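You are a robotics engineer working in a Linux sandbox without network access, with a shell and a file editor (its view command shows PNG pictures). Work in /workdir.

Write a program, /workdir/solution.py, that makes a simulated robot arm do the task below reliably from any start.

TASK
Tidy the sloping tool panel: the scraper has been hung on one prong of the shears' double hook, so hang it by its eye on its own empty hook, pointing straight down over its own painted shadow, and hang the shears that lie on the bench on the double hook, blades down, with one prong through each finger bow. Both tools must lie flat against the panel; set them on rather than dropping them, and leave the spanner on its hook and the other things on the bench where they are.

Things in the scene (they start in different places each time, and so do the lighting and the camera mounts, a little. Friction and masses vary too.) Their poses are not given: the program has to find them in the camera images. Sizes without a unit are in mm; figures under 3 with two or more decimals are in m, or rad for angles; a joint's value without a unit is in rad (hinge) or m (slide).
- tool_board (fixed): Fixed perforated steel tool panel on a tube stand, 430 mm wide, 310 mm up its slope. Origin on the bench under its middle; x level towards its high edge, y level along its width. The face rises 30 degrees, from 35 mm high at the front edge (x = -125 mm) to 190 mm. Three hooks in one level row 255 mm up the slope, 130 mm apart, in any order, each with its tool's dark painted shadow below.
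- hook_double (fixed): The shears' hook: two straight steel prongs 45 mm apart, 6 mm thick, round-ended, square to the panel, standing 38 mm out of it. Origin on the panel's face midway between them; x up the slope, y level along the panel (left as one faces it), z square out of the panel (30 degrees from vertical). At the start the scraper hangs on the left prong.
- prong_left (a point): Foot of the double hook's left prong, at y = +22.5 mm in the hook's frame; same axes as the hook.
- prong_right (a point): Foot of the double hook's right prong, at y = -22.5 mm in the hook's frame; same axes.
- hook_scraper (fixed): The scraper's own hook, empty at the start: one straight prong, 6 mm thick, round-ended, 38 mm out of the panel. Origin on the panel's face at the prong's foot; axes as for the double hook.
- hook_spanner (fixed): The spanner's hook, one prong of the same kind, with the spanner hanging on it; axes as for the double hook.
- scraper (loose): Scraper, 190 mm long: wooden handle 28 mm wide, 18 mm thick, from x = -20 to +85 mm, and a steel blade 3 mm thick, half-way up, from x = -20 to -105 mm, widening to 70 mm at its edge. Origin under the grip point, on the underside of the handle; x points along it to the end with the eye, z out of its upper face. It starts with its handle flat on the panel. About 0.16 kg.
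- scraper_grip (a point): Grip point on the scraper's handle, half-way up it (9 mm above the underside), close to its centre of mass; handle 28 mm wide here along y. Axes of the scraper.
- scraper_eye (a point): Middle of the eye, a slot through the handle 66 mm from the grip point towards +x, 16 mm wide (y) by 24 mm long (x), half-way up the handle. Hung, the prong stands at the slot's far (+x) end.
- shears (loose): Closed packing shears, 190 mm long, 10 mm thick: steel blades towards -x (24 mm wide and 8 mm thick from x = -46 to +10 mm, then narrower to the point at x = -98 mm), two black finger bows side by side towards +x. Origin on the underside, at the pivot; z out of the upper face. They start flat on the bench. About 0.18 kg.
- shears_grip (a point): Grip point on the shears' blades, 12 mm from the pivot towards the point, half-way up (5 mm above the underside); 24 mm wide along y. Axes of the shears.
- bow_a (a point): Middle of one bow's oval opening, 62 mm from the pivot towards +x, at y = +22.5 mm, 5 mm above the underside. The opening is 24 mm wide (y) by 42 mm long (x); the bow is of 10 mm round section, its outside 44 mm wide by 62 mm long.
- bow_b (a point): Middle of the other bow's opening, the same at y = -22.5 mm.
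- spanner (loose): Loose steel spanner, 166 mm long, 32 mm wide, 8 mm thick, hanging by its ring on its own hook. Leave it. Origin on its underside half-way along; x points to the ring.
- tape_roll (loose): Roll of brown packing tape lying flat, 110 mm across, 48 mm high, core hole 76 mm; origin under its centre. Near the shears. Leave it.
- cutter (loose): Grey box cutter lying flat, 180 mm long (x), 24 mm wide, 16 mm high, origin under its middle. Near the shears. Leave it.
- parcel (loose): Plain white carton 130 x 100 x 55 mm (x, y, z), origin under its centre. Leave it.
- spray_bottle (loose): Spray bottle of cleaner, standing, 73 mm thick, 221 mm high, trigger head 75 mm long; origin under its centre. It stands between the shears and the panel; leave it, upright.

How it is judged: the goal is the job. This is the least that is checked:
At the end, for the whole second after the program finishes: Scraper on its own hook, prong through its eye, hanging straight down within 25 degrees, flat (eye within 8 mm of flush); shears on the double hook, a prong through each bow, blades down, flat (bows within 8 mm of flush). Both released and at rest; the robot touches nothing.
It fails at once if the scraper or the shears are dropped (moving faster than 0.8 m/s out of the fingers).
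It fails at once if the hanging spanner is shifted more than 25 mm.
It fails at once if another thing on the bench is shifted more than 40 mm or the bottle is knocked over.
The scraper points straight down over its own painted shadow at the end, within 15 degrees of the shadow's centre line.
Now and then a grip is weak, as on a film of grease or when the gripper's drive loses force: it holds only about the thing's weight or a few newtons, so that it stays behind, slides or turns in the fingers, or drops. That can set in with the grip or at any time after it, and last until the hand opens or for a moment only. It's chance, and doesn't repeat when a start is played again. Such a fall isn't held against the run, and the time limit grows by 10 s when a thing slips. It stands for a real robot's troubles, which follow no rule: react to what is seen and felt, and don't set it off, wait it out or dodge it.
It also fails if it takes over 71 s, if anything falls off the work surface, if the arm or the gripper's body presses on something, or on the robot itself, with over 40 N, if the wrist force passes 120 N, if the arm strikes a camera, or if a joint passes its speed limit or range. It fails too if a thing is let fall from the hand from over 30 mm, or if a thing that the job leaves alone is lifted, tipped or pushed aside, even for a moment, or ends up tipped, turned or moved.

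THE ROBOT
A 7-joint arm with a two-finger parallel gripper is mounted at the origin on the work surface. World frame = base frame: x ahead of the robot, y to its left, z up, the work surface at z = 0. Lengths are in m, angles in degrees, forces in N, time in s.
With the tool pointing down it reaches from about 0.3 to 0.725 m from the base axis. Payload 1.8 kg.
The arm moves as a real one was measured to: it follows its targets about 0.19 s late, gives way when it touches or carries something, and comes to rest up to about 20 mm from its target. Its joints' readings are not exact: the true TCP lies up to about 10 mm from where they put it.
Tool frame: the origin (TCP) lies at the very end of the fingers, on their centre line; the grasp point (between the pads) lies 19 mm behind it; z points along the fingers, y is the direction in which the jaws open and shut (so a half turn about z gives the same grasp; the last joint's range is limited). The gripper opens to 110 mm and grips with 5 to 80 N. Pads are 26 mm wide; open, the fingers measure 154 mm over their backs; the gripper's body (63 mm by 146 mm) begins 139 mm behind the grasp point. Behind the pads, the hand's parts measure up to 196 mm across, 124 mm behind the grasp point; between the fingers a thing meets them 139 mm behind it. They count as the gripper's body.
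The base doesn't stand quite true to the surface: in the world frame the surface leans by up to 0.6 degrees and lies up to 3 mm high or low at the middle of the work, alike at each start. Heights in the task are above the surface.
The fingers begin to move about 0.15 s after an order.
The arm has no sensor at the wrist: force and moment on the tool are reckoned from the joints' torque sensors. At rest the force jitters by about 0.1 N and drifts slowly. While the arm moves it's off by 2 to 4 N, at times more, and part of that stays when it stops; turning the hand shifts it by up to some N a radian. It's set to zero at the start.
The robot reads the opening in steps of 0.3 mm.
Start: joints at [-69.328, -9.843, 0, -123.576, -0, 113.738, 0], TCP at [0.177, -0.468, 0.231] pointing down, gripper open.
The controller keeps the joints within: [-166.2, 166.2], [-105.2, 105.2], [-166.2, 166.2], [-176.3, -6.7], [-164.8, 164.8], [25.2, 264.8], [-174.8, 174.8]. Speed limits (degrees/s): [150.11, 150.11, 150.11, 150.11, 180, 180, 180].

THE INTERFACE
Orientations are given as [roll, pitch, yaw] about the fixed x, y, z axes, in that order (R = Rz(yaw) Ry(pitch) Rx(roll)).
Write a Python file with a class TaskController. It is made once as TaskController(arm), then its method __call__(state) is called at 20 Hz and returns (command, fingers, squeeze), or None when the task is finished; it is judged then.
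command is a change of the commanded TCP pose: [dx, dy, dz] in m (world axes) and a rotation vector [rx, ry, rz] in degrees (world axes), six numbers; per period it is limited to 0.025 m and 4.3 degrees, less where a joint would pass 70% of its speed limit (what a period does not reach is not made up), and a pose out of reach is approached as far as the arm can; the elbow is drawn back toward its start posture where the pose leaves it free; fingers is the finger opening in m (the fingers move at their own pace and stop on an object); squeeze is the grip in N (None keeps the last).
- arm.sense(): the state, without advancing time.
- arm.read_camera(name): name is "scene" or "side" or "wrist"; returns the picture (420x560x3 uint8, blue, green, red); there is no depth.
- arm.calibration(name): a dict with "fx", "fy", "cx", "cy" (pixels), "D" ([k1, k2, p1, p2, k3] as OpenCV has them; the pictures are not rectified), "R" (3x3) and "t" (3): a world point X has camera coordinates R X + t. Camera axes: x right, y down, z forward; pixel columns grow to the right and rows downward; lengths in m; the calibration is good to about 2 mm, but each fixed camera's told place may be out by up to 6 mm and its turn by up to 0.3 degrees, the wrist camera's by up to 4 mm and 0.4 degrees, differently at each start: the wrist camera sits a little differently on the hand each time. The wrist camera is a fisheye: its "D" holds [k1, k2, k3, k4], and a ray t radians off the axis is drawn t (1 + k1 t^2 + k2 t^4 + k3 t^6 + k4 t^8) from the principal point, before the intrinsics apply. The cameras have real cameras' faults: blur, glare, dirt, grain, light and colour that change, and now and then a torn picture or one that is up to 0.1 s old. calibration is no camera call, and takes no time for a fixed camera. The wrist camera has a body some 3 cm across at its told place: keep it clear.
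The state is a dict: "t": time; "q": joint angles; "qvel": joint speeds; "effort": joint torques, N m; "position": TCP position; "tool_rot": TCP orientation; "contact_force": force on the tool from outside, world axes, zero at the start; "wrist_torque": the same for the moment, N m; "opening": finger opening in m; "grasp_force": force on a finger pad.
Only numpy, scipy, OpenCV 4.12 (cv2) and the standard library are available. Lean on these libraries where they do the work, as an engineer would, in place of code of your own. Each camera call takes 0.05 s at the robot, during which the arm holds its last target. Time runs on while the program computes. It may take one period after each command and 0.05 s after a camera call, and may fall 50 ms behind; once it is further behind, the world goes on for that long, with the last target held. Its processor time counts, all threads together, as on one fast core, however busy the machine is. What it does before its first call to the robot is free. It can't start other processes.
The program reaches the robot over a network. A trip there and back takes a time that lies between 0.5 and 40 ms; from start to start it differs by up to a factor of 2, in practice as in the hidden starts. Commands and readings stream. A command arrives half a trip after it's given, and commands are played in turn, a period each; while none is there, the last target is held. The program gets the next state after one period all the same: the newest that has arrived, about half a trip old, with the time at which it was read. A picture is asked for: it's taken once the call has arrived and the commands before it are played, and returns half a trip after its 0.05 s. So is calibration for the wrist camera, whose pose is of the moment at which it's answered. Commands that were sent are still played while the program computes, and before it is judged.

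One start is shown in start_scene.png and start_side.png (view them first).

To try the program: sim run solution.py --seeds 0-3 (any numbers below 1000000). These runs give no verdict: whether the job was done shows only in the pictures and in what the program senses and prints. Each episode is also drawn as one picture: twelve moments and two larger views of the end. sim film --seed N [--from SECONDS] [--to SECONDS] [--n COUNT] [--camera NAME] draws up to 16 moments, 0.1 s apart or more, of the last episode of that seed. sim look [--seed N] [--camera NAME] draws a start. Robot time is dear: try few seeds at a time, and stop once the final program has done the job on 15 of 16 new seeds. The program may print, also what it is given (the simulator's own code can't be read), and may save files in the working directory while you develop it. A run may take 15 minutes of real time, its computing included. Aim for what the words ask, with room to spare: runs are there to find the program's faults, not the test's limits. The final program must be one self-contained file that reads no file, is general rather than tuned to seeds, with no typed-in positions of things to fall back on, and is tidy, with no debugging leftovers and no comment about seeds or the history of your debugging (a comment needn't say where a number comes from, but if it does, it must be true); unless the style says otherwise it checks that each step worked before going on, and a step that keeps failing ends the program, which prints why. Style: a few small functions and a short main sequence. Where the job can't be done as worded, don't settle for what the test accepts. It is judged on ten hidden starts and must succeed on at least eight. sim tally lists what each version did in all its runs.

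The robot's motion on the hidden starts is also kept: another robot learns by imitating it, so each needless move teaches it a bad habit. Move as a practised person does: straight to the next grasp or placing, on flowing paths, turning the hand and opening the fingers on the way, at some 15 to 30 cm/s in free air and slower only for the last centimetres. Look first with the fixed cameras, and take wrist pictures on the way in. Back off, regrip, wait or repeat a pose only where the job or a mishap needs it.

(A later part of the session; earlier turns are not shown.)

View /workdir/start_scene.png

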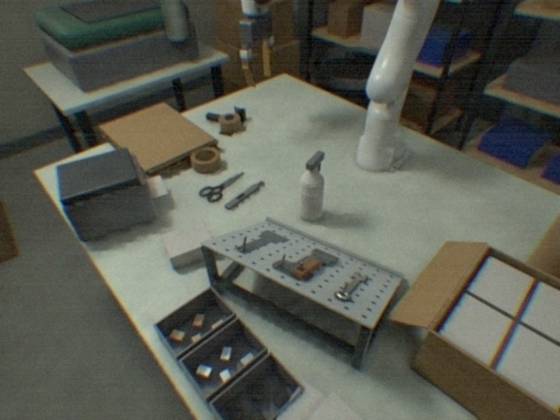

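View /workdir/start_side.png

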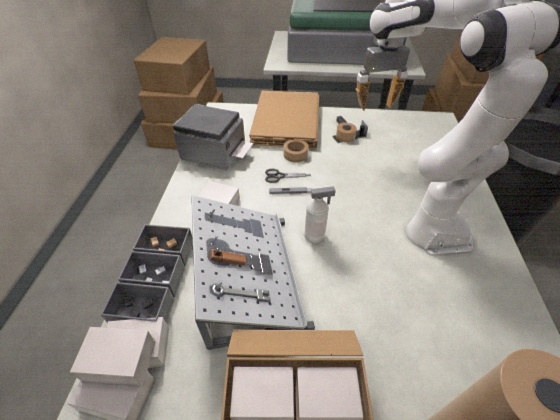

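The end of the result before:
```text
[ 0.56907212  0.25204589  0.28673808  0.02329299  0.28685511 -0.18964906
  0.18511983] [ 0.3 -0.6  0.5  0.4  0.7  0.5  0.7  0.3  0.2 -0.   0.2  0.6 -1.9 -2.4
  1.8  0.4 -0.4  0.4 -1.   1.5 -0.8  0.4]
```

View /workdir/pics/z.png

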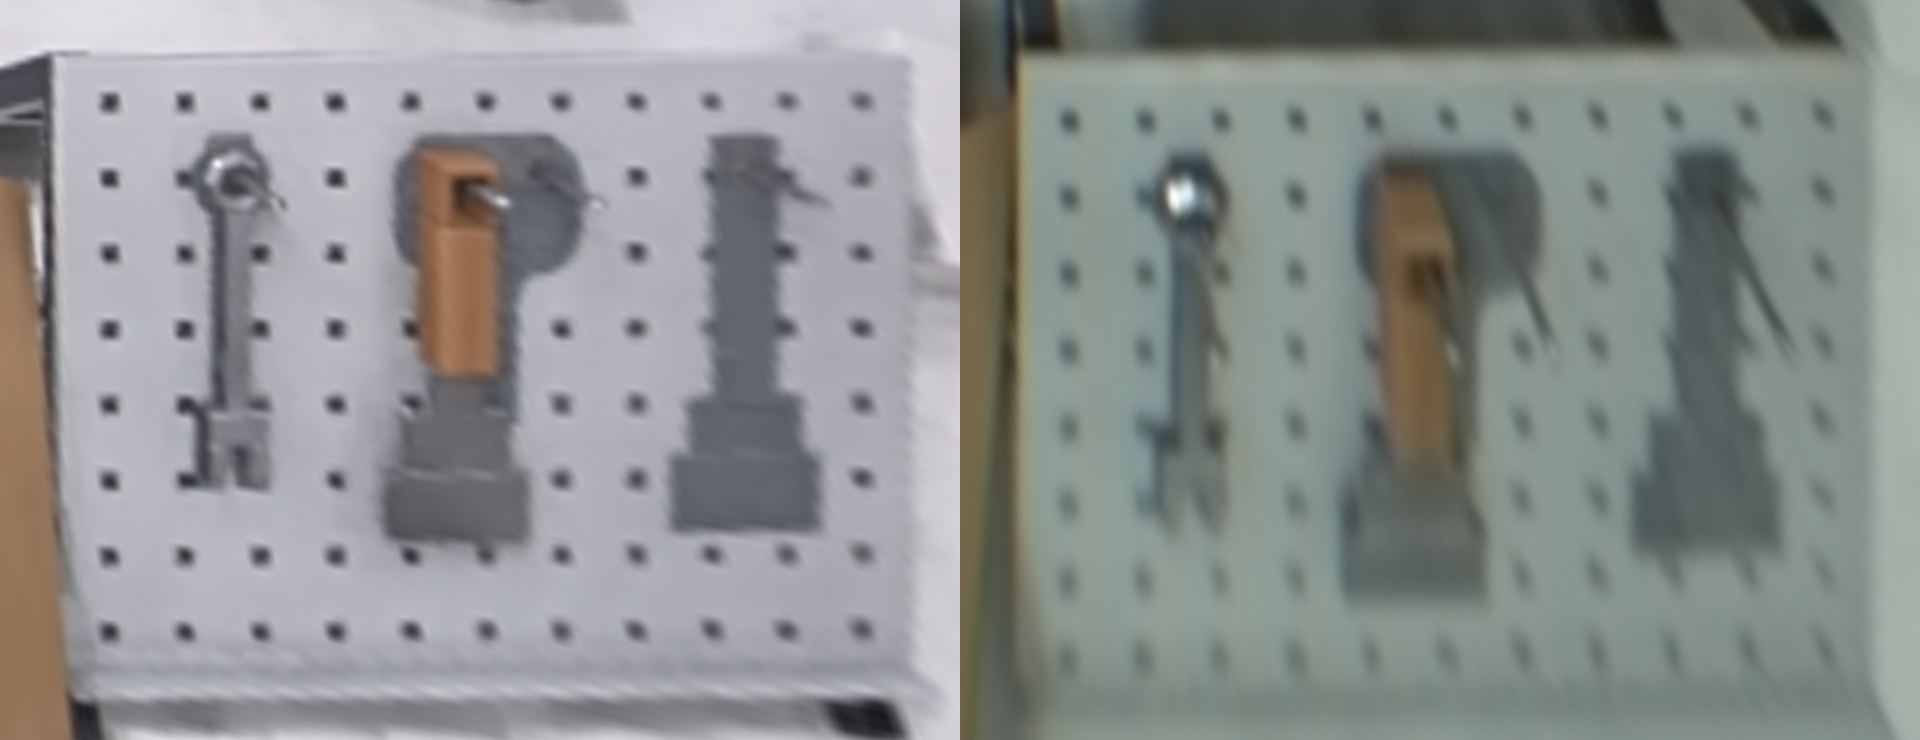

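```bash
cd /workdir; cat > dev/v0.py <<'E'
import cv2
import numpy as np
from scipy.optimize import least_squares
from scipy.spatial import cKDTree
from scipy.spatial.transform import Rotation
cv2.setNumThreads(1)
SLOPE=np.radians(30); PITCH=.038
HOLES=np.array([[.155+PITCH*(i-3.5),PITCH*(j-5),0] for i in range(8) for j in range(11)])
def pose(xyz=(0,0,0),rotvec=(0,0,0)):
    T=np.eye(4); T[:3,:3]=cv2.Rodrigues(np.array(rotvec,float))[0]; T[:3,3]=xyz; return T
def apply(T,p): return np.asarray(p)@T[:3,:3].T+T[:3,3]
inv=np.linalg.inv
def face(x,y,yaw,z=0): return pose((x,y,z),(0,0,yaw))@pose((-.125,0,.035),(0,-SLOPE,0))
class View:
    def __init__(s,image,cal,T=None):
        s.image=image; s.K=np.array([[cal['fx'],0,cal['cx']],[0,cal['fy'],cal['cy']],[0,0,1]]); s.D=np.asarray(cal['D'],float)
        s.fish=len(s.D)==4
        if T is None:
            T=np.eye(4); T[:3,:3]=cal['R']; T[:3,3]=cal['t']; T=inv(T)
        s.T=T
    def project(s,p):
        c=apply(inv(s.T),p).reshape(-1,1,3); z=np.zeros(3)
        return (cv2.fisheye.projectPoints if s.fish else cv2.projectPoints)(c,z,z,s.K,s.D)[0][:,0]
    def rays(s,px):
        n=(cv2.fisheye.undistortPoints if s.fish else cv2.undistortPoints)(np.asarray(px,float).reshape(-1,1,2),s.K,s.D)[:,0]
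        return np.c_[n,np.ones(len(n))]@s.T[:3,:3].T
    def plan(s,T,xr,yr,res,image=None):
        "cols = x, rows = y"
        M=inv(s.T)@T
        H=M[:3][:,[0,1,3]]@np.array([[res,0,xr[0]],[0,res,yr[0]],[0,0,1]])
        size=(round((xr[1]-xr[0])/res)+1,round((yr[1]-yr[0])/res)+1)
        m=(cv2.fisheye.initUndistortRectifyMap if s.fish else cv2.initUndistortRectifyMap)(s.K,s.D,inv(H),np.eye(3),size,cv2.CV_32FC1)
        return cv2.remap(s.image if image is None else image,*m,cv2.INTER_CUBIC)
def onto(T,o,rays):
    Ti=inv(T); o=apply(Ti,o); d=rays@Ti[:3,:3].T
    return o+d*(-o[2]/d[:,2:])
def spots(im,sig,thr):
    g=cv2.cvtColor(im,cv2.COLOR_BGR2GRAY).astype('f4')
    g=cv2.GaussianBlur(np.log(g+10),(0,0),sig)
    xx=cv2.Sobel(g,-1,2,0,ksize=3,scale=.25);yy=cv2.Sobel(g,-1,0,2,ksize=3,scale=.25);xy=cv2.Sobel(g,-1,1,1,ksize=3,scale=.25)
    r=((xx+yy)/2-np.hypot((xx-yy)/2,xy))*sig**2
    y,x=np.nonzero((r==cv2.dilate(r,np.ones((5,5))))[1:-1,1:-1]&(r[1:-1,1:-1]>thr)); x+=1;y+=1
    dx=(r[y,x+1]-r[y,x-1])/(2*(2*r[y,x]-r[y,x+1]-r[y,x-1])+1e-9)
    dy=(r[y+1,x]-r[y-1,x])/(2*(2*r[y,x]-r[y+1,x]-r[y-1,x])+1e-9)
    return np.c_[x+dx,y+dy]
def find_panel(v):
    px=spots(v.image,1.0,.015); rays=v.rays(px); o=v.T[:3,3]
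    mid=onto(pose((0,0,.11)),o,rays); r=np.hypot(mid[:,0],mid[:,1])
    k=(r>.3)&(r<.95)&(mid[:,0]>0)&(rays[:,2]<0); px,rays=px[k],rays[k]
    cand=[]
    for yaw in np.radians(np.arange(-75,76,1.5)):
        T=face(0,0,yaw); Ti=inv(T); d=rays@Ti[:3,:3].T; d=d[:,:2]/-d[:,2:]; c=apply(Ti,o)
        dist=np.arange(.35,.85,.02)
        h=c[2]+dist*np.sin(SLOPE)
        f=np.exp(2j*np.pi/PITCH*h[:,None,None]*d).sum(1)
        sc=np.abs(f).prod(1); i=sc.argmax()
        cand.append((sc[i],yaw,dist[i],f[i]))
    sc,yaw,dist,f=max(cand,key=lambda c:c[0])
    T=face(dist*np.cos(yaw),dist*np.sin(yaw),yaw)
    p=onto(T,o,rays)[:,:2]; c=apply(inv(T),o)[:2]
    phase=c+np.angle(f)/2/np.pi*PITCH
    ij=np.round((p-phase)/PITCH); on=np.linalg.norm(p-phase-ij*PITCH,axis=1)<.008
    ij=ij[on].astype(int); px=px[on]; lo=ij.min(0)-[8,11]
    g=np.zeros(ij.max(0)-lo+[8,11],'f4'); g[tuple((ij-lo).T)]=1
    cnt=cv2.matchTemplate(g,np.ones((8,11),'f4'),cv2.TM_CCORR)
    first=np.array(np.unravel_index(cnt.argmax(),cnt.shape))+lo
    ij-=first; k=((ij>=0)&(ij<[8,11])).all(1)
    P=HOLES[ij[k]@[11,1]]; px=px[k]
    s=least_squares(lambda q:(v.project(apply(face(*q),P))-px).ravel(),[*apply(T,[.145,0,0])[:2],yaw],loss='soft_l1',f_scale=.5)
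    return s.x,len(P),np.sort(cnt.ravel())[-2:].round(),np.std(s.fun),len(rays)
E
cat > dev/t0.py <<'E'
import sys,pickle,time; sys.path.insert(0,'dev')
from v0 import *
o=[];b=[]
for i in range(16):
    d=pickle.load(open(f'data/cap{i}.pkl','rb'))
    v=View(d['side'][0],d['side_cal']); w=View(d['scene'][0],d['scene_cal'])
    t=time.time(); r=find_panel(v); print(i,r,round(time.time()-t,2)); print('    ',find_panel(w))
    o.append(v.plan(face(*r[0]),(-.02,.33),(-.23,.23),.001))
    b.append(np.hstack([u.plan(pose((0,0,.005)),(.1,.8),(-.55,.15),.0025) for u in (v,w)]))
cv2.imwrite('pics/z.png',np.vstack([np.hstack(o[i*6:i*6+6]+[o[0]*0]*(6-len(o[i*6:i*6+6]))) for i in range(3)]))
cv2.imwrite('pics/z2.png',np.vstack([np.hstack(b[i*4:i*4+4]) for i in range(4)]))
E
python3 dev/t0.py
```

View /workdir/pics/z.png

View /workdir/pics/z2.png

```text
0 (array([0.5792501 , 0.24356189, 0.25773018]), 77, array([70., 77.], dtype=float32), np.float64(0.4719789030004509), 299) 0.13
     (array([0.57669013, 0.23770058, 0.25435486]), 69, array([62., 69.], dtype=float32), np.float64(0.46703624625679474), 409)
1 (array([0.55555373, 0.23684075, 0.48239077]), 75, array([70., 75.], dtype=float32), np.float64(0.23824078563755133), 313) 0.09
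     (array([0.5579807 , 0.23875311, 0.48683672]), 64, array([56., 64.], dtype=float32), np.float64(0.32380167865102494), 232)
2 (array([0.57170158, 0.24869708, 0.28861922]), 80, array([74., 80.], dtype=float32), np.float64(0.3632817996360542), 297) 0.1
     (array([0.57673553, 0.21278093, 0.28805577]), 50, array([50., 50.], dtype=float32), np.float64(0.8201462883286093), 239)
3 (array([0.57491579, 0.287545  , 0.62863949]), 75, array([72., 75.], dtype=float32), np.float64(0.41784777117701344), 308) 0.1
     (array([0.58169653, 0.29023449, 0.63292821]), 65, array([59., 64.], dtype=float32), np.float64(0.7103253680248296), 241)
4 (array([0.56540326, 0.36776513, 0.28296072]), 46, array([44., 45.], dtype=float32), np.float64(2.125836740018456), 508) 0.16
     (array([0.59548425, 0.25625215, 0.28523279]), 65, array([58., 65.], dtype=float32), np.float64(0.4362925358091438), 258)
5 (array([0.59099204, 0.27779123, 0.36579283]), 75, array([68., 75.], dtype=float32), np.float64(0.2466131579775651), 285) 0.12
     (array([0.59312116, 0.27540552, 0.36758975]), 71, array([64., 69.], dtype=float32), np.float64(0.6535791722858959), 479)
6 (array([0.56342505, 0.27730898, 0.25043076]), 76, array([70., 75.], dtype=float32), np.float64(0.5589393145932281), 307) 0.13
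     (array([0.56740739, 0.27574688, 0.25548591]), 66, array([62., 66.], dtype=float32), np.float64(0.6534514217532427), 325)
7 (array([0.58289729, 0.28602844, 0.34418133]), 73, array([69., 73.], dtype=float32), np.float64(0.31389727087924435), 317) 0.13
     (array([0.5790786 , 0.28592613, 0.3382867 ]), 74, array([66., 73.], dtype=float32), np.float64(0.8212354274442905), 229)
8 (array([0.56447753, 0.28312171, 0.56391348]), 70, array([64., 70.], dtype=float32), np.float64(0.4642934452126966), 324) 0.11
     (array([0.58979493, 0.29860088, 0.56358929]), 60, array([56., 58.], dtype=float32), np.float64(1.3851467604703973), 241)
9 (array([0.58093258, 0.23706428, 0.55786493]), 77, array([71., 77.], dtype=float32), np.float64(0.41945819501752785), 255) 0.08
     (array([0.58539405, 0.23342527, 0.55697192]), 59, array([55., 59.], dtype=float32), np.float64(0.5535155498058855), 233)
10 (array([0.59410994, 0.25146739, 0.5662474 ]), 81, array([73., 80.], dtype=float32), np.float64(0.6490771922217562), 288) 0.08
     (array([0.59326156, 0.24495759, 0.56348825]), 59, array([52., 59.], dtype=float32), np.float64(0.32382110988495266), 274)
11 (array([0.56222556, 0.25352941, 0.26433026]), 76, array([68., 76.], dtype=float32), np.float64(0.32491047480373325), 276) 0.11
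     (array([0.55616624, 0.25333583, 0.26421095]), 68, array([60., 68.], dtype=float32), np.float64(0.657188699396862), 252)
12 (array([0.59404614, 0.24630441, 0.59735222]), 76, array([74., 76.], dtype=float32), np.float64(0.4365336505000393), 359) 0.1
     (array([0.59393491, 0.25137543, 0.59918046]), 61, array([56., 60.], dtype=float32), np.float64(0.7178725626640658), 488)
13 (array([0.56458636, 0.29007003, 0.3272066 ]), 69, array([66., 69.], dtype=float32), np.float64(0.394199241899251), 348) 0.13
     (array([0.56759253, 0.28949715, 0.31994117]), 65, array([59., 64.], dtype=float32), np.float64(0.630907195201575), 237)
14 (array([0.58063783, 0.28269177, 0.26728122]), 72, array([68., 72.], dtype=float32), np.float64(0.39929223016930043), 350) 0.13
     (array([0.58614018, 0.2806888 , 0.26446981]), 71, array([64., 71.], dtype=float32), np.float64(0.49846264435549087), 261)
15 (array([0.59052803, 0.28078602, 0.35478255]), 75, array([68., 72.], dtype=float32), np.float64(0.5606067191469275), 277) 0.1
     (array([0.59221415, 0.28192075, 0.35288303]), 56, array([56., 56.], dtype=float32), np.float64(0.5011316577755314), 267)
```

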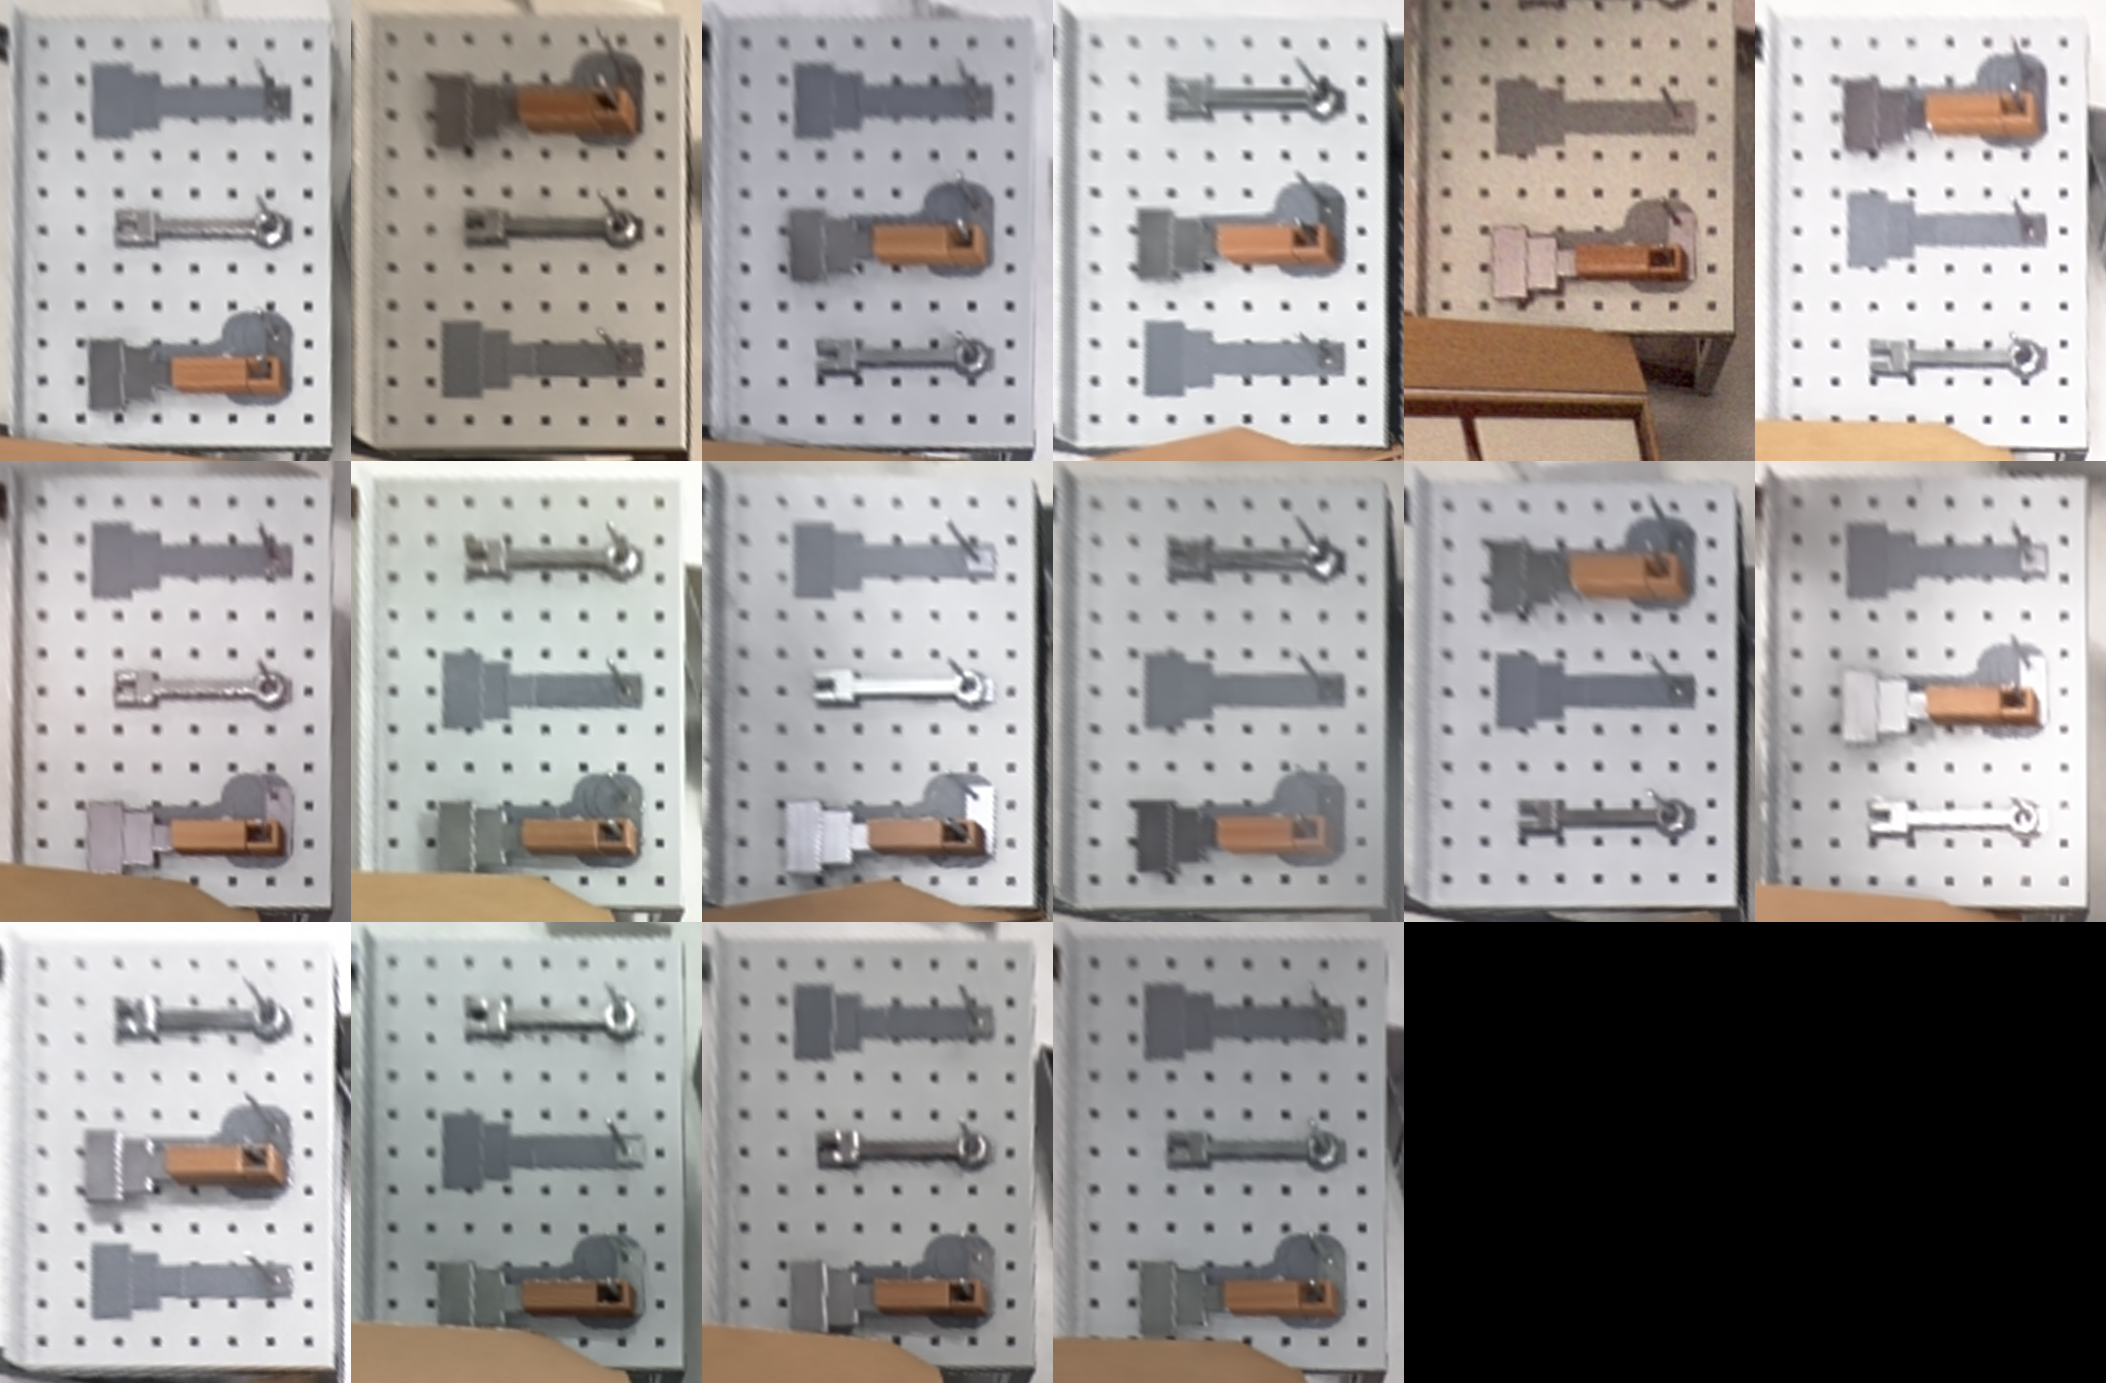

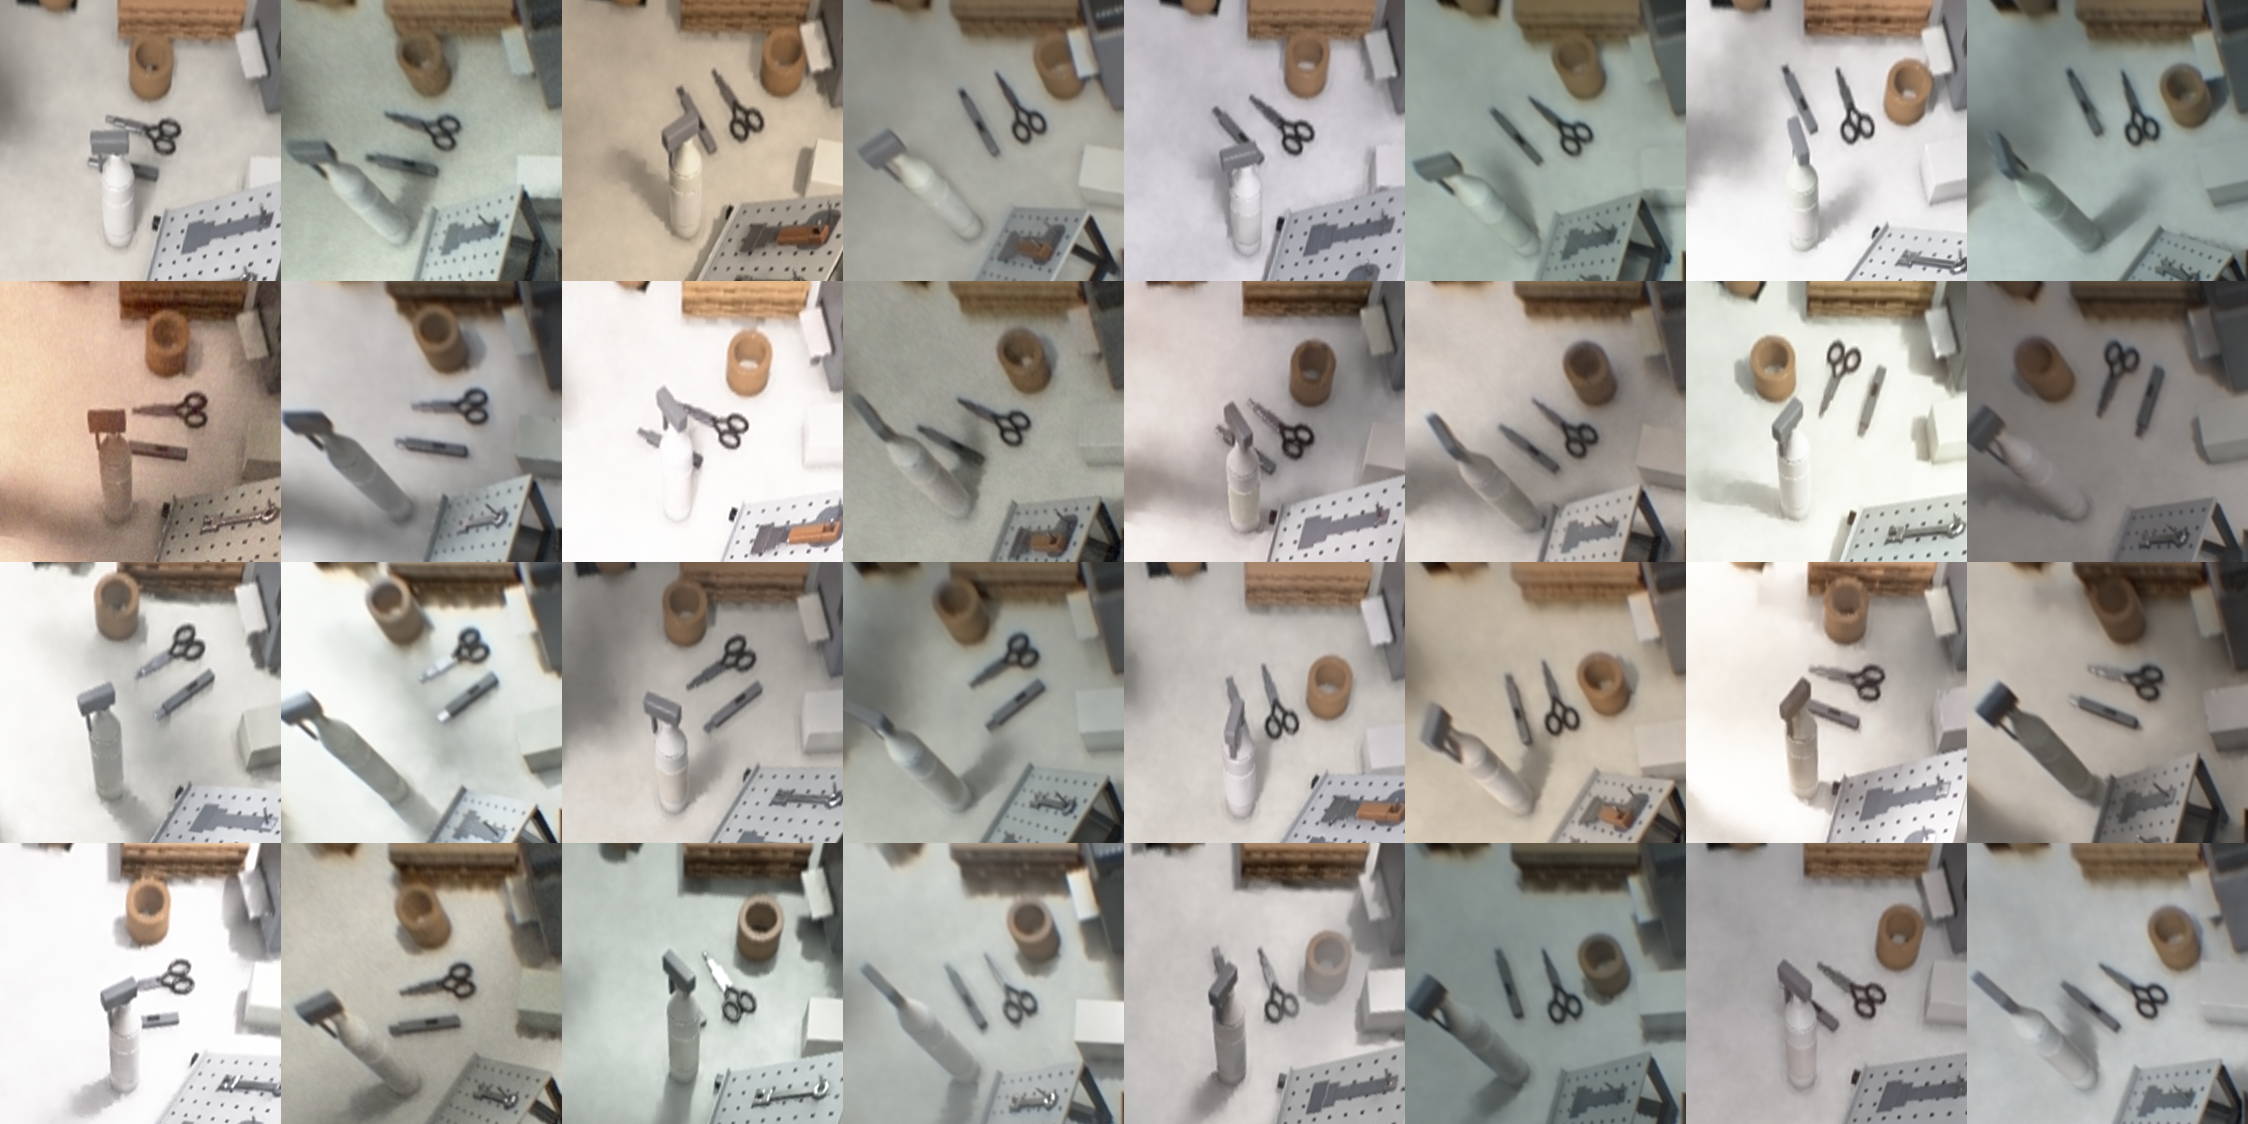

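```bash
cd /workdir; cat > dev/t1.py <<'E'
import sys,pickle,time; sys.path.insert(0,'dev')
from v0 import *
for i in range(16):
    d=pickle.load(open(f'data/cap{i}.pkl','rb'))
    print(i,[[round(float(np.abs(cv2.blur(d[c][k],(3,3)).astype(int)-cv2.blur(d[c][k-1],(3,3))).mean((1,2)).max()),1) for k in range(3)] for c in ('side','scene')])
d=pickle.load(open(f'data/cap4.pkl','rb'))
o=[]
for k in range(3):
    im=d['side'][k] if k<2 else np.median(d['side'],0).astype('u1'); print(find_panel(View(im,d['side_cal'])))
    b=cv2.resize(im,None,fx=3,fy=3)
    for p in spots(im,1.,.015): cv2.circle(b,tuple((p*3+1).astype(int)),4,(0,255,0))
    o.append(b[450:1150,450:1100])
cv2.imwrite('pics/z.png',np.hstack(o))
E
python3 dev/t1.py
```

View /workdir/pics/z.png

```text
0 [[0.2, 0.2, 0.2], [19.3, 20.7, 29.0]]
1 [[0.7, 0.8, 0.9], [3.8, 5.3, 7.2]]
2 [[0.4, 0.7, 0.6], [3.1, 4.6, 6.2]]
3 [[3.8, 7.2, 5.5], [5.2, 5.8, 8.7]]
4 [[5.0, 7.3, 7.5], [8.7, 9.9, 14.9]]
5 [[1.3, 1.7, 1.2], [4.4, 3.9, 4.9]]
6 [[10.0, 22.2, 17.3], [1.8, 2.0, 2.1]]
7 [[3.8, 6.5, 5.4], [1.2, 1.6, 2.2]]
8 [[0.5, 0.5, 0.5], [0.2, 0.3, 0.2]]
9 [[15.0, 23.7, 18.3], [0.7, 0.6, 0.5]]
10 [[2.0, 3.7, 2.7], [0.8, 1.0, 0.8]]
11 [[33.0, 54.8, 38.9], [0.3, 0.3, 0.3]]
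12 [[2.3, 3.5, 2.9], [24.8, 33.7, 39.3]]
13 [[15.9, 30.7, 22.0], [1.5, 1.9, 2.4]]
14 [[3.7, 6.2, 4.9], [2.8, 3.9, 4.6]]
15 [[0.4, 0.8, 0.6], [1.0, 0.8, 0.7]]
(array([0.56540326, 0.36776513, 0.28296072]), 46, array([44., 45.], dtype=float32), np.float64(2.125836740018456), 508)
(array([0.59680074, 0.25947473, 0.28531903]), 77, array([72., 77.], dtype=float32), np.float64(0.47158258405406017), 545)
(array([0.59684703, 0.25962852, 0.2843065 ]), 65, array([63., 65.], dtype=float32), np.float64(0.5106435229010282), 428)
```

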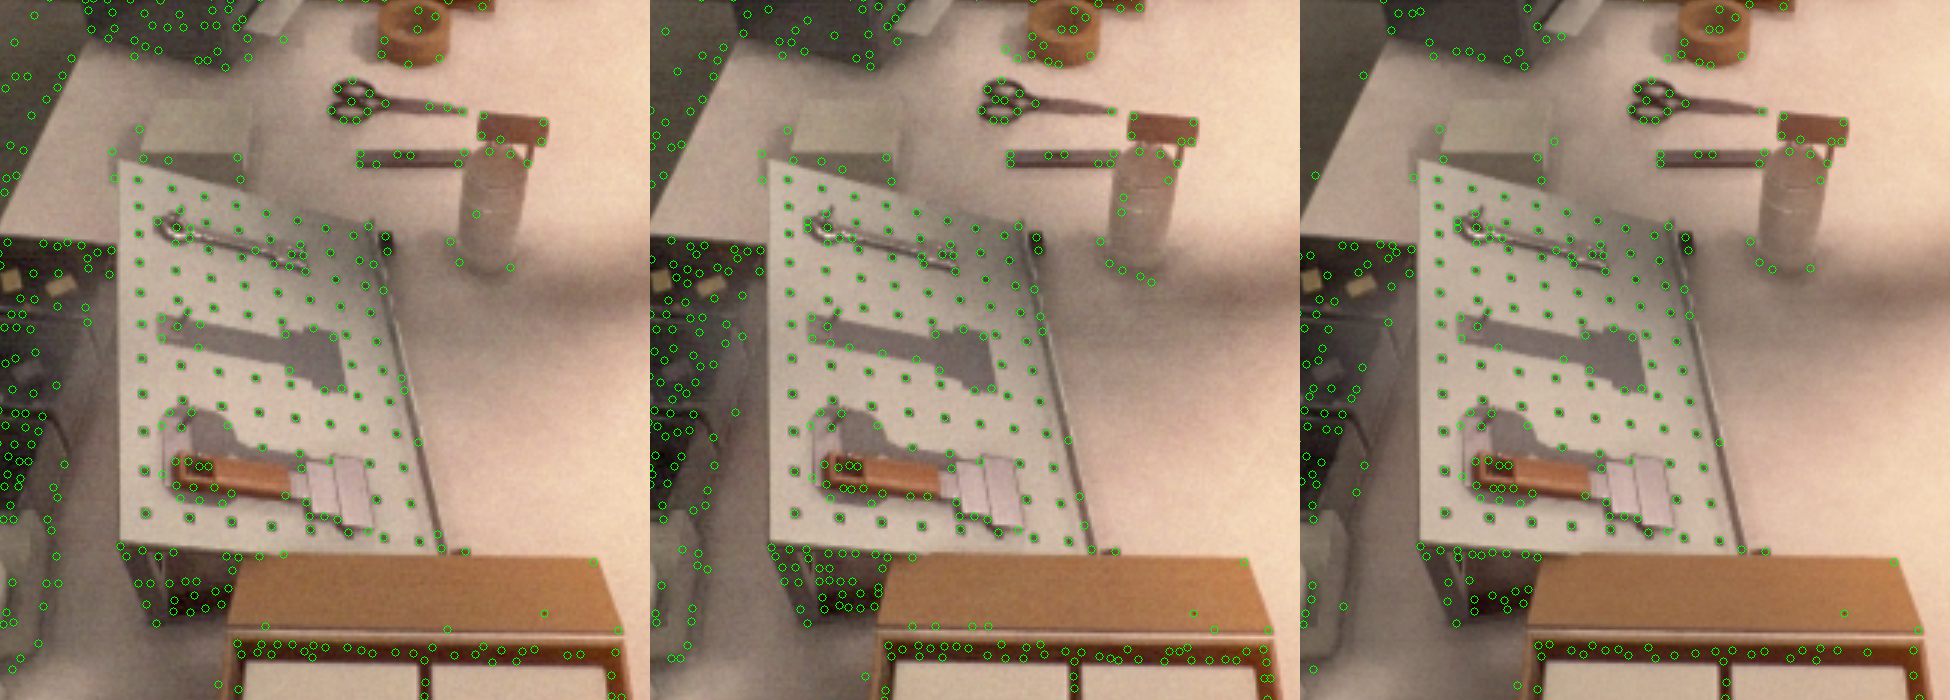

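```bash
cd /workdir; cat > dev/v1.py <<'E'
import cv2
import numpy as np
from scipy.optimize import least_squares
from scipy.spatial import cKDTree
from scipy.spatial.transform import Rotation
cv2.setNumThreads(1)
SLOPE=np.radians(30); PITCH=.038
HOLES=np.array([[.155+PITCH*(i-3.5),PITCH*(j-5),0] for i in range(8) for j in range(11)])
def pose(xyz=(0,0,0),rotvec=(0,0,0)):
    T=np.eye(4); T[:3,:3]=cv2.Rodrigues(np.array(rotvec,float))[0]; T[:3,3]=xyz; return T
def apply(T,p): return np.asarray(p)@T[:3,:3].T+T[:3,3]
def turn(T): return Rotation.from_matrix(T[:3,:3]).as_rotvec()
inv=np.linalg.inv
def face(x,y,yaw,z=0): return pose((x,y,z),(0,0,yaw))@pose((-.125,0,.035),(0,-SLOPE,0))
class View:
    def __init__(s,image,cal,T=None):
        s.image=image; s.K=np.array([[cal['fx'],0,cal['cx']],[0,cal['fy'],cal['cy']],[0,0,1]]); s.D=np.asarray(cal['D'],float)
        s.lens=cv2.fisheye if len(s.D)==4 else cv2
        s.grey=np.log(image.mean(2,dtype='f4')+30)
        if T is None:
            T=np.eye(4); T[:3,:3]=cal['R']; T[:3,3]=cal['t']; T=inv(T)
        s.T=T
    def project(s,p):
        c=apply(inv(s.T),p).reshape(-1,1,3); z=np.zeros(3)
        return s.lens.projectPoints(c,z,z,s.K,s.D)[0][:,0]
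    def rays(s,px):
        n=s.lens.undistortPoints(np.asarray(px,float).reshape(-1,1,2),s.K,s.D)[:,0]
        return np.c_[n,np.ones(len(n))]@s.T[:3,:3].T
    def plan(s,image,T,xr,yr,res):
        M=inv(s.T)@T
        H=M[:3][:,[0,1,3]]@np.array([[res,0,xr[0]],[0,res,yr[0]],[0,0,1]])
        size=(round((xr[1]-xr[0])/res)+1,round((yr[1]-yr[0])/res)+1)
        m=s.lens.initUndistortRectifyMap(s.K,s.D,inv(H),np.eye(3),size,cv2.CV_32FC1)
        return cv2.remap(image,*m,cv2.INTER_LINEAR,borderMode=cv2.BORDER_REPLICATE)
def onto(T,o,rays):
    Ti=inv(T); o=apply(Ti,o); d=rays@Ti[:3,:3].T
    return o+d*(-o[2]/d[:,2:])
def spots(g,sig):
    n=int(round(2.8*sig)); k=cv2.getGaussianKernel(2*n+1,sig,cv2.CV_32F); k=k@k.T; k=k.mean()-k
    r=cv2.matchTemplate(g-g.mean(),k,cv2.TM_CCOEFF_NORMED)
    depth=cv2.matchTemplate(g,k,cv2.TM_CCORR)*(k.max()-k.min())/(k*k).sum()
    y,x=np.nonzero(((r==cv2.dilate(r,np.ones((5,5))))&(r>.65)&(depth>.08))[1:-1,1:-1]); x+=1;y+=1
    r=depth
    dx=(r[y,x+1]-r[y,x-1])/(2*(2*r[y,x]-r[y,x+1]-r[y,x-1])+1e-9)
    dy=(r[y+1,x]-r[y-1,x])/(2*(2*r[y,x]-r[y+1,x]-r[y-1,x])+1e-9)
    return np.c_[x+dx.clip(-1,1),y+dy.clip(-1,1)]+n
def find_panel(v):
    px=spots(v.grey,1.1); rays=v.rays(px); o=v.T[:3,3]
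    mid=onto(pose((0,0,.11)),o,rays); r=np.hypot(mid[:,0],mid[:,1])
    k=(r>.3)&(r<.95)&(mid[:,0]>0)&(rays[:,2]<0); px,rays=px[k],rays[k]
    cand=[]
    for yaw in np.radians(np.arange(-75,76,1.5)):
        T=face(0,0,yaw); Ti=inv(T); d=rays@Ti[:3,:3].T; d=d[:,:2]/-d[:,2:]; c=apply(Ti,o)
        dist=np.arange(.35,.85,.015)
        h=c[2]+dist*np.sin(SLOPE)
        f=np.exp(2j*np.pi/PITCH*h[:,None,None]*d).sum(1)
        sc=np.abs(f).prod(1); i=sc.argmax()
        cand.append((sc[i],yaw,dist[i],f[i]))
    sc,yaw,dist,f=max(cand,key=lambda c:c[0])
    T=face(dist*np.cos(yaw),dist*np.sin(yaw),yaw)
    p=onto(T,o,rays)[:,:2]; c=apply(inv(T),o)[:2]
    phase=c+np.angle(f)/2/np.pi*PITCH
    ij=np.round((p-phase)/PITCH); on=np.linalg.norm(p-phase-ij*PITCH,axis=1)<.009
    ij=ij[on].astype(int); px=px[on]; lo=ij.min(0)-[8,11]
    g=np.zeros(ij.max(0)-lo+[8,11],'f4'); g[tuple((ij-lo).T)]=1
    cnt=cv2.matchTemplate(g,np.ones((8,11),'f4'),cv2.TM_CCORR)
    first=np.array(np.unravel_index(cnt.argmax(),cnt.shape))+lo
    ij-=first; k=((ij>=0)&(ij<[8,11])).all(1)
    P=HOLES[ij[k]@[11,1]]; px=px[k]
    s=least_squares(lambda q:(v.project(apply(face(*q),P))-px).ravel(),[*apply(T,[.145,0,0])[:2],yaw],loss='soft_l1',f_scale=.5)
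    return s.x,len(P),np.sort(cnt.ravel())[-2:].round(),np.std(s.fun),len(rays)
def shears_mask(x,y):
    m=np.zeros(x.shape,'f4')
    m[(x>-.098)&(x<.01)&(abs(y)<np.interp(x,[-.098,-.046],[.004,.012]))]=.4
    m[(x>.008)&(x<.04)&(abs(abs(y)-np.interp(x,[.008,.04],[.005,.017]))<.005)]=1
    e=lambda a,b:np.hypot((x-.062)/a,(abs(y)-.0225)/b)<1
    m[e(.031,.022)]=1; m[e(.021,.012)]=0
    return m
def find_shears(v):
    res=.004; xr=(.1,.8); yr=(-.7,.7)
    g=v.plan(v.grey,pose((0,0,.005)),xr,yr,res); g=np.minimum(g-cv2.morphologyEx(g,cv2.MORPH_CLOSE,np.ones((9,9))),0)
    a=np.arange(-27,28)*res; X,Y=np.meshgrid(a,a); best=[]
    for yaw in np.radians(np.arange(0,360,10)):
        c,s=np.cos(yaw),np.sin(yaw)
        t=cv2.GaussianBlur(shears_mask(c*X+s*Y,-s*X+c*Y),(0,0),.7)
        r=cv2.matchTemplate(-g,t,cv2.TM_CCOEFF_NORMED); _,m,_,l=cv2.minMaxLoc(r)
        best.append((m,xr[0]+(l[0]+27)*res,yr[0]+(l[1]+27)*res,yaw))
    return np.array(max(best))
def slots(v,T):
    warm=np.log((v.image[...,2]+20.)/(v.image[...,0]+20.)).astype('f4'); o=[]
    for y in (-.13,0,.13):
        o.append((v.plan(warm,T@pose((0,y+.0225,.018)),(.17,.23),(-.008,.008),.004).mean(),
           np.median(v.plan(v.grey,T@pose((0,y,0)),(.076,.096),(-.03,.03),.004))-np.median(v.plan(v.grey,T@pose((0,y,0)),(.03,.055),(-.03,.03),.004))))
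    return np.array(o)
E
cat > dev/t0.py <<'E'
import sys,pickle,time; sys.path.insert(0,'dev')
from v1 import *
np.set_printoptions(precision=3,suppress=True,linewidth=200)
for i in range(16):
    d=pickle.load(open(f'data/cap{i}.pkl','rb'))
    for c in('side','scene'):
        v=View(d[c][0],d[c+'_cal'])
        t=time.time(); r=find_panel(v); t1=time.time(); s=find_shears(v); print(i,r[0],r[1],r[2],r[4],round(r[3],2),s,slots(v,face(*r[0])).T.ravel(),round(t1-t,2),round(time.time()-t1,2))
E
python3 dev/t0.py
```

```text
0 [0.579 0.244 0.258] 61 [53. 61.] 69 0.33 [ 0.839  0.456 -0.228  0.349] [-0.075 -0.007  0.592 -0.406 -0.01  -0.572] 0.05 0.04
0 [0.577 0.237 0.256] 47 [47. 47.] 71 0.36 [ 0.767  0.452 -0.24   0.349] [-0.103 -0.09   0.378 -0.347 -0.048 -0.4  ] 0.05 0.04
1 [0.556 0.237 0.483] 55 [49. 55.] 68 0.17 [ 0.844  0.528 -0.292  1.047] [ 0.651  0.114  0.066 -0.513 -0.03  -0.424] 0.04 0.03
1 [0.558 0.239 0.485] 46 [40. 46.] 59 0.3 [ 0.786  0.532 -0.288  1.047] [ 0.295 -0.064 -0.105 -0.221 -0.029 -0.315] 0.03 0.04
2 [0.572 0.249 0.289] 56 [48. 56.] 64 0.22 [ 0.819  0.484 -0.248  0.698] [-0.113  0.523 -0.067 -0.437 -0.435 -0.01 ] 0.03 0.04
2 [0.566 0.249 0.288] 48 [44. 48.] 59 0.46 [ 0.752  0.48  -0.244  0.698] [-0.104  0.395 -0.119 -0.302 -0.259 -0.053] 0.03 0.04
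3 [0.575 0.288 0.629] 52 [45. 52.] 63 0.35 [ 0.861  0.508 -0.288  1.222] [-0.041  0.522 -0.07  -0.012 -0.507 -0.437] 0.04 0.04
3 [0.598 0.301 0.632] 43 [43. 43.] 61 0.79 [ 0.812  0.516 -0.28   1.222] [-0.096  0.249 -0.131 -0.238  0.037  0.046] 0.03 0.04
4 [0.597 0.259 0.286] 64 [56. 64.] 69 0.4 [ 0.796  0.524 -0.228  0.   ] [ 0.186  0.162  0.645  0.032 -0.368 -0.047] 0.04 0.04
4 [0.596 0.256 0.287] 42 [42. 42.] 55 0.48 [ 0.75   0.524 -0.236  0.   ] [-0.047 -0.114  0.306  0.099 -0.308 -0.112] 0.03 0.04
5 [0.591 0.278 0.366] 56 [50. 56.] 67 0.19 [ 0.818  0.476 -0.204  0.524] [ 0.509 -0.061 -0.018 -0.549 -0.329 -0.001] 0.04 0.04
5 [0.614 0.279 0.367] 41 [41. 41.] 63 1.19 [ 0.778  0.476 -0.212  0.524] [ 0.439 -0.1   -0.065  0.082 -0.039 -0.266] 0.04 0.04
6 [0.563 0.277 0.251] 57 [53. 57.] 69 0.08 [ 0.836  0.488 -0.188  0.698] [-0.025  0.028  0.511 -0.41  -0.008 -0.159] 0.04 0.04
6 [0.568 0.275 0.257] 48 [48. 48.] 62 0.55 [ 0.675  0.492 -0.192  0.698] [-0.017 -0.001  0.409 -0.342 -0.013 -0.079] 0.03 0.04
7 [0.583 0.286 0.344] 56 [52. 56.] 62 0.14 [ 0.766  0.472 -0.304  5.061] [ 0.028 -0.096  0.494 -0.013 -0.415 -0.427] 0.04 0.04
7 [0.579 0.286 0.337] 56 [51. 56.] 62 0.5 [ 0.683  0.464 -0.304  5.061] [-0.016 -0.08   0.346 -0.028 -0.302 -0.246] 0.03 0.04
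8 [0.565 0.283 0.566] 59 [52. 59.] 68 0.37 [ 0.753  0.516 -0.316  5.76 ] [-0.078 -0.037  0.35  -0.344  0.01   0.131] 0.04 0.04
8 [0.574 0.29  0.565] 47 [47. 47.] 63 0.57 [ 0.626  0.58  -0.388  1.745] [-0.101 -0.078  0.229 -0.247  0.027 -0.028] 0.04 0.04
9 [0.581 0.237 0.558] 50 [43. 50.] 59 0.27 [ 0.708  0.492 -0.292  5.76 ] [-0.03  -0.075  0.458 -0.021 -0.404 -0.612] 0.04 0.04
9 [0.585 0.233 0.557] 41 [41. 41.] 54 0.24 [ 0.647  0.604 -0.36   2.618] [-0.066 -0.112  0.265 -0.034 -0.324 -0.323] 0.16 0.04
10 [0.594 0.251 0.566] 50 [44. 50.] 54 0.48 [ 0.838  0.472 -0.204  1.222] [ 0.395 -0.099 -0.041 -0.497 -0.417  0.01 ] 0.03 0.04
10 [0.61  0.253 0.562] 42 [42. 42.] 61 0.95 [ 0.749  0.472 -0.212  1.222] [ 0.515  0.007  0.046  0.066 -0.018 -0.115] 0.04 0.04
11 [0.562 0.253 0.265] 63 [55. 63.] 73 0.28 [ 0.709  0.5   -0.26   0.175] [-0.045  0.438  0.013 -0.267  0.066  0.067] 0.04 0.04
11 [0.556 0.253 0.265] 43 [43. 43.] 57 0.59 [ 0.652  0.616 -0.236  3.316] [ 0.001  0.413 -0.022 -0.208  0.084  0.02 ] 0.03 0.04
12 [0.594 0.246 0.597] 53 [45. 53.] 62 0.28 [ 0.703  0.492 -0.204  6.109] [-0.042  0.447 -0.067 -0.012 -0.321 -0.425] 0.04 0.04
12 [0.594 0.251 0.599] 42 [42. 42.] 67 0.47 [ 0.795  0.492 -0.196  6.109] [ 0.012  0.353 -0.033 -0.019 -0.197 -0.308] 0.04 0.04
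13 [0.565 0.29  0.328] 57 [54. 57.] 67 0.2 [ 0.698  0.512 -0.192  1.047] [-0.034 -0.094  0.477  0.002 -0.43  -0.349] 0.04 0.04
13 [0.588 0.291 0.321] 42 [42. 42.] 51 0.72 [ 0.711  0.512 -0.192  1.047] [-0.058 -0.124  0.373 -0.169  0.002 -0.051] 0.04 0.05
14 [0.581 0.283 0.267] 58 [54. 58.] 64 0.21 [ 0.871  0.472 -0.196  1.222] [-0.06   0.001  0.534 -0.46  -0.013 -0.293] 0.05 0.04
14 [0.607 0.281 0.266] 52 [51. 51.] 58 0.88 [ 0.826  0.48  -0.192  1.222] [-0.131 -0.135  0.286  0.032 -0.162 -0.07 ] 0.03 0.04
15 [0.591 0.281 0.355] 56 [51. 56.] 64 0.25 [ 0.745  0.512 -0.196  0.698] [-0.076 -0.051  0.529 -0.409 -0.023 -0.386] 0.04 0.04
15 [0.592 0.282 0.354] 46 [45. 45.] 61 0.47 [ 0.75   0.512 -0.196  0.698] [-0.113 -0.117  0.301 -0.341 -0.043 -0.252] 0.04 0.04
```

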